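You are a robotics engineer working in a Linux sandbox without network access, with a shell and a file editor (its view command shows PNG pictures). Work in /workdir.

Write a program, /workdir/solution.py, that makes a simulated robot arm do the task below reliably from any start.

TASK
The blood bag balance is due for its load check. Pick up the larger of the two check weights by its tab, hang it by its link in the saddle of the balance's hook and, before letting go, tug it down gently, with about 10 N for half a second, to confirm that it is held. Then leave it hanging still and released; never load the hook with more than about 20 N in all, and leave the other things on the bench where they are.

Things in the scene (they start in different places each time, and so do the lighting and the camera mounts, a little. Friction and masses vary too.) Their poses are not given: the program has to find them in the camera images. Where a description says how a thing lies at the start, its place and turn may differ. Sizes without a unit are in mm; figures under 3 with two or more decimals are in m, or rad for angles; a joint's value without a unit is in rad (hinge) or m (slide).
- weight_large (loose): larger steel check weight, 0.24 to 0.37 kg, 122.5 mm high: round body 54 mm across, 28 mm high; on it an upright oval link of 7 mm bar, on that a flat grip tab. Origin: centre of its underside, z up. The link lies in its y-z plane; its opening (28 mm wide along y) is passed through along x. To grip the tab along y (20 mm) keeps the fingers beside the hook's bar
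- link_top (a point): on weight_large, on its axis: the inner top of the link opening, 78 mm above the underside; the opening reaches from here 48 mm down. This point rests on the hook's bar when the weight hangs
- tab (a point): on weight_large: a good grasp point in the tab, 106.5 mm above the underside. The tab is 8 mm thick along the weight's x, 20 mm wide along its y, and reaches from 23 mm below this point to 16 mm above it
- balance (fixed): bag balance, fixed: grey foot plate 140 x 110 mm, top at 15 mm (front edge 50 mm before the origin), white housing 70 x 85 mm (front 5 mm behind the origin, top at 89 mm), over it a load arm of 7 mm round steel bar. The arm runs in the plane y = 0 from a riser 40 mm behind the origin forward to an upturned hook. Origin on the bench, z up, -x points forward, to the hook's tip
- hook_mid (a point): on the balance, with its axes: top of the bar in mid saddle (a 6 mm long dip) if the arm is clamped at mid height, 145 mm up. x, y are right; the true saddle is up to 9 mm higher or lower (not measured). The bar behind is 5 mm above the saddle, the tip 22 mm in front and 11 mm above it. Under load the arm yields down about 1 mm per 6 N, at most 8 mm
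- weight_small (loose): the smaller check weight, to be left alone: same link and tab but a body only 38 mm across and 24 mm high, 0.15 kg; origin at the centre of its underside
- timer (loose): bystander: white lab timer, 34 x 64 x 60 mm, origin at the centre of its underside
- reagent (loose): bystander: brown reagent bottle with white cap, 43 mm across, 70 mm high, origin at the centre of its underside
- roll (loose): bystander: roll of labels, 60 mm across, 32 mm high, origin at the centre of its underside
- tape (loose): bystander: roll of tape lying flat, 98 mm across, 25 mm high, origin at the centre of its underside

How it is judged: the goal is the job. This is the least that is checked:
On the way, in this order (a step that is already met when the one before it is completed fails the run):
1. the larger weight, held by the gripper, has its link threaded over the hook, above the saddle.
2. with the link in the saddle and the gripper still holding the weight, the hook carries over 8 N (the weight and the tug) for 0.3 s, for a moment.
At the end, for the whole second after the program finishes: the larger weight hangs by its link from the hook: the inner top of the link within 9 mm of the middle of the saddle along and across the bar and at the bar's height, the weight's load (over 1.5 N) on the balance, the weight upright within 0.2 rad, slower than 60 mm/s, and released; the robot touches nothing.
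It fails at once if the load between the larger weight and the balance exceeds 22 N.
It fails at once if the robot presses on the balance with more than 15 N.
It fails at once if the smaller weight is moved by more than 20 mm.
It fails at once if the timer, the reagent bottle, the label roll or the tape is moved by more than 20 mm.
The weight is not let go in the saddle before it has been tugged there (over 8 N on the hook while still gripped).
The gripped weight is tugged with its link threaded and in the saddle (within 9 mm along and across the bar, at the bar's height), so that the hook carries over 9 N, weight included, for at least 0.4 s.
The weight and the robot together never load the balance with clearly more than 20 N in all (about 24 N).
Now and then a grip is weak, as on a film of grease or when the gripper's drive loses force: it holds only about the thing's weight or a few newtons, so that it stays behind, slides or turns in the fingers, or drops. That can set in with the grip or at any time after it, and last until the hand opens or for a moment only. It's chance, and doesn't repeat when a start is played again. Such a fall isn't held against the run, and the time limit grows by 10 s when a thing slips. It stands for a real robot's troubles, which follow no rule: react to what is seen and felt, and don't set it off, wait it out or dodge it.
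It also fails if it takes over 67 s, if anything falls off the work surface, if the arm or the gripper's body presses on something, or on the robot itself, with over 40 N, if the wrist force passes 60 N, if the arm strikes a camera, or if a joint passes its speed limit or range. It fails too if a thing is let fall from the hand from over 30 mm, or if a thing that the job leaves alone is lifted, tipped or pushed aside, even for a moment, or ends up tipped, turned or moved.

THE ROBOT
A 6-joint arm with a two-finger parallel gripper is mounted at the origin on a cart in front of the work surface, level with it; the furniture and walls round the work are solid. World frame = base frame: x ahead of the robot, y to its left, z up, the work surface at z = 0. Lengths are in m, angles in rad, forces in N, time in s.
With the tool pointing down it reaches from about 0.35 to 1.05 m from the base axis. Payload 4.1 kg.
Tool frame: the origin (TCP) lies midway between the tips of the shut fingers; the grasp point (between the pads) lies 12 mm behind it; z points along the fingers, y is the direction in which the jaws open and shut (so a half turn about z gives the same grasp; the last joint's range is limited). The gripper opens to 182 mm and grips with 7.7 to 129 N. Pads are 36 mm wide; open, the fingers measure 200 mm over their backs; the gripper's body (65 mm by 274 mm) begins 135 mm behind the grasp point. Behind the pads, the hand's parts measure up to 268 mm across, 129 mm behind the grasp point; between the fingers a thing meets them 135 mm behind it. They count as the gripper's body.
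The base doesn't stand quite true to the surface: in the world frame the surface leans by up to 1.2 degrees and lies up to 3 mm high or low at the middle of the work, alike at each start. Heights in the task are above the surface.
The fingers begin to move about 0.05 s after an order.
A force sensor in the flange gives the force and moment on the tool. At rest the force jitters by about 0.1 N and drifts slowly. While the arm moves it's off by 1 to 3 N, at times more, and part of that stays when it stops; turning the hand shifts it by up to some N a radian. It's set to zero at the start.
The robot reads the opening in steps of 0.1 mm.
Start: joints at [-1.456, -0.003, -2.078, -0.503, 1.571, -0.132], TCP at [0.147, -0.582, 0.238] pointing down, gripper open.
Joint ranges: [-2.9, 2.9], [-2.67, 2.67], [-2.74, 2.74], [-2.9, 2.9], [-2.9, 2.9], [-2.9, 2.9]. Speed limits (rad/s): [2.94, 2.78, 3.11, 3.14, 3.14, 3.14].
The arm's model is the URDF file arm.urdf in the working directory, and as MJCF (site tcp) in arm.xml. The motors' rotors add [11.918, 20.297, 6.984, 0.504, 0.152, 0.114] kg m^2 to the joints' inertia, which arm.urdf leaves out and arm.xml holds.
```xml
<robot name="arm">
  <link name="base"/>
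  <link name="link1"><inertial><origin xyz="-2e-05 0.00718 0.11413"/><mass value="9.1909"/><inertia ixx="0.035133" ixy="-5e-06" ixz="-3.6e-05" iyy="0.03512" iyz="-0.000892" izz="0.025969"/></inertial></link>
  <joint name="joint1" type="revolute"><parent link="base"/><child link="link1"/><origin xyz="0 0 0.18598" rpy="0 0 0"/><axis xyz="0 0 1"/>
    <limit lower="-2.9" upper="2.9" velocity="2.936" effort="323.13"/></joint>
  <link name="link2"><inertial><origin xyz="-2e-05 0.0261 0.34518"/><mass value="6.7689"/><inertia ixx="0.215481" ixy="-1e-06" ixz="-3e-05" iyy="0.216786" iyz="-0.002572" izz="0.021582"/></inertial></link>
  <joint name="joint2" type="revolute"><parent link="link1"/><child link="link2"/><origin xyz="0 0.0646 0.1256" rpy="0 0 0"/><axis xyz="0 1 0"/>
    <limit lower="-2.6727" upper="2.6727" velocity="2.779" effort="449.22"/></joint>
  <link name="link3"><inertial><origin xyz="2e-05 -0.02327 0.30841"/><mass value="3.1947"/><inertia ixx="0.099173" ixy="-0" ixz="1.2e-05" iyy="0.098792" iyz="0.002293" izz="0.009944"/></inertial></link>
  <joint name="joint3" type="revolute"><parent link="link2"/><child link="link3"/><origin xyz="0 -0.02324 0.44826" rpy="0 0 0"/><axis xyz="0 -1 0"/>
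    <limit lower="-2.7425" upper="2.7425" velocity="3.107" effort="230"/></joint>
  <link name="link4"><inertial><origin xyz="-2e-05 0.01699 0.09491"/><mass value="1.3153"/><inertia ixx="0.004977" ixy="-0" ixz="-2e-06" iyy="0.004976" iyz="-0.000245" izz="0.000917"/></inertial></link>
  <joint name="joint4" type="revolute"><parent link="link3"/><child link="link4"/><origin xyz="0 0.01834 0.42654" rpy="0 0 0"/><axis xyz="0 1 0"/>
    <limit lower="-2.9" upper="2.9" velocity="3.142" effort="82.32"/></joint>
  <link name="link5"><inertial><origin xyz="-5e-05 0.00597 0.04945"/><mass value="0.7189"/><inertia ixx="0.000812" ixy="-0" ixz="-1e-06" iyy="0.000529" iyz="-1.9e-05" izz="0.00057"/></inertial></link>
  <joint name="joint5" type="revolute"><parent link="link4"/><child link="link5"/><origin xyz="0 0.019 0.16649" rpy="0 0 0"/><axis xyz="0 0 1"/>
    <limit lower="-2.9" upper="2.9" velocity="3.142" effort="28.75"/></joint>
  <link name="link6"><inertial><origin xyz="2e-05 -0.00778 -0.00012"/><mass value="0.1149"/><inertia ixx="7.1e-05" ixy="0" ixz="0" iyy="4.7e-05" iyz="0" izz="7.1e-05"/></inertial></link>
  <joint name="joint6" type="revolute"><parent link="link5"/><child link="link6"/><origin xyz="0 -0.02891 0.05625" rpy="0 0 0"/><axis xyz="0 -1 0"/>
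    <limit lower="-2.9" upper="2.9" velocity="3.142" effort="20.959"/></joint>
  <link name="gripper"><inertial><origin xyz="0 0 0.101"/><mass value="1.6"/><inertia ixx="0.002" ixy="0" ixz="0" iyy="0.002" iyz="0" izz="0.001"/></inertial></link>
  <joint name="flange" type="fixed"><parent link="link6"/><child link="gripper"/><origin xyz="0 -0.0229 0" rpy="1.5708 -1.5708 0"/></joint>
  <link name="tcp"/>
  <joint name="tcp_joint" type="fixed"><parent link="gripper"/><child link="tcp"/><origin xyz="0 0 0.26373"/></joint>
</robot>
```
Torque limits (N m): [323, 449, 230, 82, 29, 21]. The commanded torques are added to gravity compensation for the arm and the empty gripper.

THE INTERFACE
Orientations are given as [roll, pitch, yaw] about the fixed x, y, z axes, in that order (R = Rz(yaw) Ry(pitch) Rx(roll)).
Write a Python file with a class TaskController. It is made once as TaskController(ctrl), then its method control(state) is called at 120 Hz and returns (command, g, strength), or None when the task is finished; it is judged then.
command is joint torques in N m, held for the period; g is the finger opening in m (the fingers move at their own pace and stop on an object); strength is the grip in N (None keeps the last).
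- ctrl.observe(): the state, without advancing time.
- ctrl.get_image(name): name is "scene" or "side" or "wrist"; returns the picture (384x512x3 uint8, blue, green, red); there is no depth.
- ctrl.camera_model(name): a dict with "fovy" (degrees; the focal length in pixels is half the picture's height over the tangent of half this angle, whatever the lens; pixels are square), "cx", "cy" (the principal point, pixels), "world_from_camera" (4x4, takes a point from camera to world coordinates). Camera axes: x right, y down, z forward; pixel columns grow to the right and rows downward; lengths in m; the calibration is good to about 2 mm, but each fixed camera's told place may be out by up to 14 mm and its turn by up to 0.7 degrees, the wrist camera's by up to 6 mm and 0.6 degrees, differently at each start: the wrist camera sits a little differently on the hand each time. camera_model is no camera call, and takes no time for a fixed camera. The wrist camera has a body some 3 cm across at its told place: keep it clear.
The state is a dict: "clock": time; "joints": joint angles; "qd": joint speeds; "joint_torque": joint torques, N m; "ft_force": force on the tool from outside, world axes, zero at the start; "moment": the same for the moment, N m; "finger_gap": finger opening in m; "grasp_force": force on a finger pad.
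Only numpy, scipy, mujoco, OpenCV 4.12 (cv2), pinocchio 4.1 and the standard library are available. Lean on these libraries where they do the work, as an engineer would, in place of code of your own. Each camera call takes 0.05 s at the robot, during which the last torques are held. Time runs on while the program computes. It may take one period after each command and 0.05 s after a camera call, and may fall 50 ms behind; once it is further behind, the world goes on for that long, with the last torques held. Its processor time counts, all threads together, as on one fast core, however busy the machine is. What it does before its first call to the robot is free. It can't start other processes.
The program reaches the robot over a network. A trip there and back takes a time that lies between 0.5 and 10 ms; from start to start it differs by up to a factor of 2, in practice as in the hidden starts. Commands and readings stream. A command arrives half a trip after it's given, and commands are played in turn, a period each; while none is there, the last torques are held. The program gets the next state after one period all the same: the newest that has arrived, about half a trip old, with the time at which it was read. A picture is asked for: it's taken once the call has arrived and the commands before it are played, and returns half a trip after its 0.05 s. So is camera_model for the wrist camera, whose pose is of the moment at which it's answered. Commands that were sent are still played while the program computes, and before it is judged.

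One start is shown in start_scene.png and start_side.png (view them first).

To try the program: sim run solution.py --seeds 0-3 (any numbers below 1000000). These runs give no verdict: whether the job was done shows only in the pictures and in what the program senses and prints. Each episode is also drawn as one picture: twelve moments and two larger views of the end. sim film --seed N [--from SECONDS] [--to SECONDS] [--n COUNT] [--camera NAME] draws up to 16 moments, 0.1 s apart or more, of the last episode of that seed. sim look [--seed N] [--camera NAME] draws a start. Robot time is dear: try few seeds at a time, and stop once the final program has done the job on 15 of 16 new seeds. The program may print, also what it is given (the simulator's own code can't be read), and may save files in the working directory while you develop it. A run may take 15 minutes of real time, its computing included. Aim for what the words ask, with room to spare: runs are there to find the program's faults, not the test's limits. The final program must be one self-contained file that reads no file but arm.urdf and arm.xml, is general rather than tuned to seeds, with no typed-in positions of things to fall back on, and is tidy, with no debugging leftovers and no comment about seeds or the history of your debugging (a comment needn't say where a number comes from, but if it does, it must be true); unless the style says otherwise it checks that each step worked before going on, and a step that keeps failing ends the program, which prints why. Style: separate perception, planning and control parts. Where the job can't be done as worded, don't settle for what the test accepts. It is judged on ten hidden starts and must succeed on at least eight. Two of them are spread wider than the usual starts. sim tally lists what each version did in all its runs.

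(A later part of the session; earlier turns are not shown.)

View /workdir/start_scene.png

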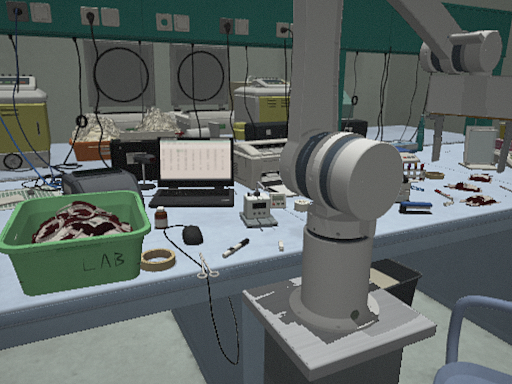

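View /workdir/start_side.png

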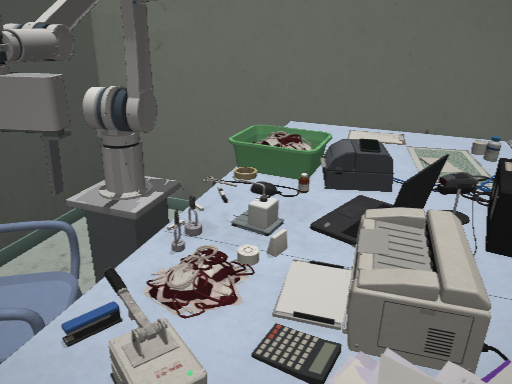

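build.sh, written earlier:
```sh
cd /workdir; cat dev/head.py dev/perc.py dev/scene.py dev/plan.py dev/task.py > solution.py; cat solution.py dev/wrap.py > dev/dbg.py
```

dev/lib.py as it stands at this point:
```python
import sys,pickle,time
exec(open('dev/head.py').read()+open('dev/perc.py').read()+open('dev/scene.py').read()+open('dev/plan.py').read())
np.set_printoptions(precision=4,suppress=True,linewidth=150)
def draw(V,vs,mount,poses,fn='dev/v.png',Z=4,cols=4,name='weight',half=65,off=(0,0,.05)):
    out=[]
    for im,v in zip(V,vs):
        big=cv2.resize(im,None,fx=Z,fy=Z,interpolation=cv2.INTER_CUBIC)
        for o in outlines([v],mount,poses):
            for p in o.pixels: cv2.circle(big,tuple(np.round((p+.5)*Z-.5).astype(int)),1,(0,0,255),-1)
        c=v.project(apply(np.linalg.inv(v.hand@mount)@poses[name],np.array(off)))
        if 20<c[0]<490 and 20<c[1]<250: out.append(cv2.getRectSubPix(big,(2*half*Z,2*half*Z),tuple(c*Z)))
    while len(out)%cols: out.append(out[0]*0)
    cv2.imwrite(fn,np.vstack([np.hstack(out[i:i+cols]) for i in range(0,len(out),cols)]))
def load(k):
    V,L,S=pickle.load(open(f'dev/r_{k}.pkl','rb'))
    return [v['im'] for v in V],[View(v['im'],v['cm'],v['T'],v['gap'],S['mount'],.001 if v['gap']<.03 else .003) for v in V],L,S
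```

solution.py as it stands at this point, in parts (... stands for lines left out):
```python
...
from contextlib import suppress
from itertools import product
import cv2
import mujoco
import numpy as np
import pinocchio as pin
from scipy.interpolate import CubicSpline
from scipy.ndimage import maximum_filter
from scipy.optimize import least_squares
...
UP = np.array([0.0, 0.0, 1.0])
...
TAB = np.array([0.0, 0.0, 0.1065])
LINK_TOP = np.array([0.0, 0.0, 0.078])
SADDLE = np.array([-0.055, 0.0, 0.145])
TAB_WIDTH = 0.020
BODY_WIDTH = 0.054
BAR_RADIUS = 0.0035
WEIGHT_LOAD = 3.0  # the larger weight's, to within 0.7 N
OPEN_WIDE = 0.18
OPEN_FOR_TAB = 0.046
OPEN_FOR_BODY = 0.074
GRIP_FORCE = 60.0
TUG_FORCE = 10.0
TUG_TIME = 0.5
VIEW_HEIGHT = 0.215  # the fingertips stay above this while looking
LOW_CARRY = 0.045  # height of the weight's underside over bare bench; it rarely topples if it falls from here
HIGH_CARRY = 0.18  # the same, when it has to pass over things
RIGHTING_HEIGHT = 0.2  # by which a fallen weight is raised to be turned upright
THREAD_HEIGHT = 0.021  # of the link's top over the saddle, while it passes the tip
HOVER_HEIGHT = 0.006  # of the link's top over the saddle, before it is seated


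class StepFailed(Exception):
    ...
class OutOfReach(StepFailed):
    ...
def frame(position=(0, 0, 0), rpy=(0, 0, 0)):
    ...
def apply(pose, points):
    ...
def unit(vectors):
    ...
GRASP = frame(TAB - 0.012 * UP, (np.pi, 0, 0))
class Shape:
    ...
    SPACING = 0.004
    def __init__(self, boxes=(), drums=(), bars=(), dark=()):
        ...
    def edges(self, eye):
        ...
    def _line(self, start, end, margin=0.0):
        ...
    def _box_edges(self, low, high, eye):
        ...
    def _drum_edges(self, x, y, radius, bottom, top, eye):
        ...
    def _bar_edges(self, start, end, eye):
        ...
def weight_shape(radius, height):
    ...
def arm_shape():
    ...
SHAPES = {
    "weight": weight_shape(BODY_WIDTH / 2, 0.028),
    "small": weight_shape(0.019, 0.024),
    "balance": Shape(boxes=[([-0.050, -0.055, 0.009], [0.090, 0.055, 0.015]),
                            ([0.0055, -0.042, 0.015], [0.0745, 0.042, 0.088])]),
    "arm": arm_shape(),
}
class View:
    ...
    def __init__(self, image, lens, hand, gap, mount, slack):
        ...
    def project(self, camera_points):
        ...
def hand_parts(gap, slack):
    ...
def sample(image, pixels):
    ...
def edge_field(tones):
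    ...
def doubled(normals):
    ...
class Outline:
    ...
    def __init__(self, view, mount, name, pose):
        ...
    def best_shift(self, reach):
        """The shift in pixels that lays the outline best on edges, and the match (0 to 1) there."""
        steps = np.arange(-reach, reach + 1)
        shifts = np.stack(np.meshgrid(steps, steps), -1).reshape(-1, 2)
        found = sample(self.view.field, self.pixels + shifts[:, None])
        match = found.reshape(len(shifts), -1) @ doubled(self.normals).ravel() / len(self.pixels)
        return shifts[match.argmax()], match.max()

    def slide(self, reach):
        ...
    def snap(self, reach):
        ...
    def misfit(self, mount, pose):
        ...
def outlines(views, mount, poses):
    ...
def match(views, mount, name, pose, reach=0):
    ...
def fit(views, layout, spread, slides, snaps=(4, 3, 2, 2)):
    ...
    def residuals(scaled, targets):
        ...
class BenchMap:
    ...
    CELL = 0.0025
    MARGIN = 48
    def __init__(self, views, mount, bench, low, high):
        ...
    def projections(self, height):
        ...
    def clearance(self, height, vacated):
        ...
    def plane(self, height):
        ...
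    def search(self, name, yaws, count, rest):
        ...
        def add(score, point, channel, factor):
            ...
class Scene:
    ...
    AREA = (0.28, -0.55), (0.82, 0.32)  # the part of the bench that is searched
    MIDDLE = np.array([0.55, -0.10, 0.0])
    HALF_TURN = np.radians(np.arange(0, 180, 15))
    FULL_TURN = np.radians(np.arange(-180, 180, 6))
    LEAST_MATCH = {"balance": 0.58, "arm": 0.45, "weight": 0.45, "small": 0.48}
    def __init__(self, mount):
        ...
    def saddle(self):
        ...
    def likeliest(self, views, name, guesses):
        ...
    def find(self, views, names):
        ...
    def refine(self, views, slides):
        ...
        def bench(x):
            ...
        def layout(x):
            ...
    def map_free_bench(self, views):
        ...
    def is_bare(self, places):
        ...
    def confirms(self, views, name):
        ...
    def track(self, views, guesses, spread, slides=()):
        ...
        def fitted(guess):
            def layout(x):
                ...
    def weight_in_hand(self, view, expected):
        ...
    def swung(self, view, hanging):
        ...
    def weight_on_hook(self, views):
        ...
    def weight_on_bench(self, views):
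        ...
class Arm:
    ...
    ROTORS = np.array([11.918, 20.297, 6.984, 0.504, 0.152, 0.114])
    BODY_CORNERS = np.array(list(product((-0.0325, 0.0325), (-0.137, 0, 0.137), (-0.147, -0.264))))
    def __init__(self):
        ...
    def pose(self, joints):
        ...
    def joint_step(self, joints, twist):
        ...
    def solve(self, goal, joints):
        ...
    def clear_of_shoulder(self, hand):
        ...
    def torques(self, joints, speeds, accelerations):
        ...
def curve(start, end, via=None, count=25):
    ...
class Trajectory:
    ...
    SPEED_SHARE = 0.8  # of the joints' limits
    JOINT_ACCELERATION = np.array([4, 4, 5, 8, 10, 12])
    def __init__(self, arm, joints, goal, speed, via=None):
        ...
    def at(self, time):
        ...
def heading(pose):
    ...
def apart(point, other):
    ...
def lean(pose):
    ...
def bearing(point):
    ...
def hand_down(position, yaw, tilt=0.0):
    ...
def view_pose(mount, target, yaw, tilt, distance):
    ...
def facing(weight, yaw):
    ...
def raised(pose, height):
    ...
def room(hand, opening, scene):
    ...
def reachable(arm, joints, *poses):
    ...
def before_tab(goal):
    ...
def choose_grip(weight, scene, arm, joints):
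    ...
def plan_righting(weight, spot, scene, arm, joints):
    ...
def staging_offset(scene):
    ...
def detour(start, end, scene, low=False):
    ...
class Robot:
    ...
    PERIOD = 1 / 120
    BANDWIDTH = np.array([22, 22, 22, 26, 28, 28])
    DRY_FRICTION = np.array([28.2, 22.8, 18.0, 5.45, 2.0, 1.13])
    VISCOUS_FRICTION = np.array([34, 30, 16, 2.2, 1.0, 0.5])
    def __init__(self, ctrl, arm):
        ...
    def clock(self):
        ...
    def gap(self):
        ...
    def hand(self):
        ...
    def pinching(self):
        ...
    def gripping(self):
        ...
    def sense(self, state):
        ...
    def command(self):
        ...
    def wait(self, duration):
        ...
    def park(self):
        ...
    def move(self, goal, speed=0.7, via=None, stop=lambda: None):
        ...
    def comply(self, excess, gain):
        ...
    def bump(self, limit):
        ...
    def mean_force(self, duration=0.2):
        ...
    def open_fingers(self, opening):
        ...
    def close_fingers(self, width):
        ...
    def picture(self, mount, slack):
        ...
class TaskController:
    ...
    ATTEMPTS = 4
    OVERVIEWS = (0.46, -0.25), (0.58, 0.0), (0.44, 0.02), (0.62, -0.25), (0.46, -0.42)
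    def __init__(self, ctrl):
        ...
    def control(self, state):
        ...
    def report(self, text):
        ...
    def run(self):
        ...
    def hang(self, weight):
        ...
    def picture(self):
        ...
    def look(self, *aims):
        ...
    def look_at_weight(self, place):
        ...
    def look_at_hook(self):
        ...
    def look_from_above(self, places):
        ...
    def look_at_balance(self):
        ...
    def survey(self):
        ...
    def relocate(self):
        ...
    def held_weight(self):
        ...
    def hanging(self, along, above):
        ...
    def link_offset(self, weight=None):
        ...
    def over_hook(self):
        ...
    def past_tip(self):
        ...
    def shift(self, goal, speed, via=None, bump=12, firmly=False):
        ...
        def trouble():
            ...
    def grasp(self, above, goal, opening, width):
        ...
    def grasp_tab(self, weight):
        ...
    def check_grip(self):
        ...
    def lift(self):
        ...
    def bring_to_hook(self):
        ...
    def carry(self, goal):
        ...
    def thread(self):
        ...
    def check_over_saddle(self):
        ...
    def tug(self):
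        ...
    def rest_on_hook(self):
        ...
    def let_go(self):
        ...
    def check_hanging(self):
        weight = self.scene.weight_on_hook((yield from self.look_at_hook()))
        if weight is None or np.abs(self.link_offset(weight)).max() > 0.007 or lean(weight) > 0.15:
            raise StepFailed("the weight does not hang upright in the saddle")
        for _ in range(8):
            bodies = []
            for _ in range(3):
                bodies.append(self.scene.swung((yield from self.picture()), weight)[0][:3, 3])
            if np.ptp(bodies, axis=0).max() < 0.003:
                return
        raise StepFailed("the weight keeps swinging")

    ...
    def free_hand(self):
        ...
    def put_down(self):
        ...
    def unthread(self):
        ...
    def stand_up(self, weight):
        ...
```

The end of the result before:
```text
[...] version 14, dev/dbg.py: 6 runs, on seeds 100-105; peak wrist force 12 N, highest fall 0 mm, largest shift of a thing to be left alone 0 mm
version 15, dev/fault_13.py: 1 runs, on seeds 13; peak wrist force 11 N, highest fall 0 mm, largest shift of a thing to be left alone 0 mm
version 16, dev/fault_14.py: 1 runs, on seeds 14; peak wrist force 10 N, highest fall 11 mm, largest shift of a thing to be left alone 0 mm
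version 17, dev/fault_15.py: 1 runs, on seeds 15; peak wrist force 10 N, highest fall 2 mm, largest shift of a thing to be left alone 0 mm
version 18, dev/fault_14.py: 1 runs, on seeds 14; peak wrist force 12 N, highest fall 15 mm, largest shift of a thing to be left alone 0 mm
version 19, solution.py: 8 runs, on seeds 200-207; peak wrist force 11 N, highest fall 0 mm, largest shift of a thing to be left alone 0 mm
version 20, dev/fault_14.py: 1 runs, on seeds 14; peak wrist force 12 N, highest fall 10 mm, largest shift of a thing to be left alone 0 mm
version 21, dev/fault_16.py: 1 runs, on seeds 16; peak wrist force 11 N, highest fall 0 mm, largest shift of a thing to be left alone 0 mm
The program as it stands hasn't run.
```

```bash
cd /workdir && python - <<'E'
def rep(f,*pairs):
    s=open(f).read()
    for a,b in pairs:
        assert a in s,(f,a)
        s=s.replace(a,b)
    open(f,'w').write(s)
rep('dev/head.py',("over bare bench; it rarely topples if it falls from here","over bare bench, so that a fall is short"))
rep('dev/task.py',('''            bodies = []
            for _ in range(3):
                bodies.append(self.scene.swung((yield from self.picture()), weight)[0][:3, 3])
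            if np.ptp(bodies, axis=0).max() < 0.003:
                return
        raise StepFailed("the weight keeps swinging")''','''            poses = []
            for _ in range(3):
                poses.append(self.scene.swung((yield from self.picture()), weight)[0])
            if np.ptp(poses, axis=0)[:3, 3].max() < 0.003 and lean(poses[-1]) < 0.15:
                return
        raise StepFailed("the weight does not come to hang still and upright")'''))
rep('dev/perc.py',("        match = found.reshape","        scores = found.reshape"),("shifts[match.argmax()], match.max()","shifts[scores.argmax()], scores.max()"))
E
sh dev/build.sh; awk 'length>120' solution.py; sim run solution.py --seeds 300-307
```

```text
seed 300: ran (31.33 s, 2.32 s of it while the program computed)
  peaks (forces smoothed over 0.04 s; joint_speed as a share of its limit): {'wrist_N': 9.51, 'joint_speed': 0.8}
  printed:
    25.3 s: tugged: the hook carried 12.8 N, the weight included
    30.0 s: done: the weight was tugged and hangs still in the saddle
seed 301: ran (37.82 s, 3.0 s of it while the program computed)
  peaks (forces smoothed over 0.04 s; joint_speed as a share of its limit): {'wrist_N': 10.45, 'joint_speed': 0.78}
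  printed:
    16.0 s: attempt 1 failed: the weight slipped out of the fingers
    32.5 s: tugged: the hook carried 13.4 N, the weight included
    36.5 s: done: the weight was tugged and hangs still in the saddle
seed 302: ran (31.97 s, 2.85 s of it while the program computed)
  peaks (forces smoothed over 0.04 s; joint_speed as a share of its limit): {'wrist_N': 10.82, 'joint_speed': 0.8}
  printed:
    26.1 s: tugged: the hook carried 13.1 N, the weight included
    30.6 s: done: the weight was tugged and hangs still in the saddle
seed 303: ran (30.08 s, 3.02 s of it while the program computed)
  peaks (forces smoothed over 0.04 s; joint_speed as a share of its limit): {'wrist_N': 9.45, 'joint_speed': 0.8}
  printed:
    24.3 s: tugged: the hook carried 13.1 N, the weight included
    28.7 s: done: the weight was tugged and hangs still in the saddle
seed 304: ran (29.38 s, 2.4 s of it while the program computed)
  peaks (forces smoothed over 0.04 s; joint_speed as a share of its limit): {'wrist_N': 8.64, 'joint_speed': 0.8}
  printed:
    23.6 s: tugged: the hook carried 13.0 N, the weight included
    28.1 s: done: the weight was tugged and hangs still in the saddle
seed 305: ran (30.26 s, 2.77 s of it while the program computed)
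  peaks (forces smoothed over 0.04 s; joint_speed as a share of its limit): {'wrist_N': 10.58, 'joint_speed': 0.8}
  printed:
    24.6 s: tugged: the hook carried 13.2 N, the weight included
    29.0 s: done: the weight was tugged and hangs still in the saddle
seed 306: ran (43.68 s, 6.45 s of it while the program computed)
  peaks (forces smoothed over 0.04 s; joint_speed as a share of its limit): {'wrist_N': 9.51, 'joint_speed': 0.8}
  printed:
    38.3 s: tugged: the hook carried 13.0 N, the weight included
    42.3 s: done: the weight was tugged and hangs still in the saddle
seed 307: ran (30.6 s, 2.17 s of it while the program computed)
  peaks (forces smoothed over 0.04 s; joint_speed as a share of its limit): {'wrist_N': 11.15, 'joint_speed': 0.8}
  printed:
    25.2 s: tugged: the hook carried 13.1 N, the weight included
    29.2 s: done: the weight was tugged and hangs still in the saddle
seed 300 drawn, picture: /workdir/pics/film_47_300.png
seed 301 drawn, picture: /workdir/pics/film_47_301.png
seed 302 drawn, picture: /workdir/pics/film_47_302.png
seed 303 drawn, picture: /workdir/pics/film_47_303.png
seed 304 drawn, picture: /workdir/pics/film_47_304.png
seed 305 drawn, picture: /workdir/pics/film_47_305.png
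seed 306 drawn, picture: /workdir/pics/film_47_306.png
seed 307 drawn, picture: /workdir/pics/film_47_307.png
8 run
```

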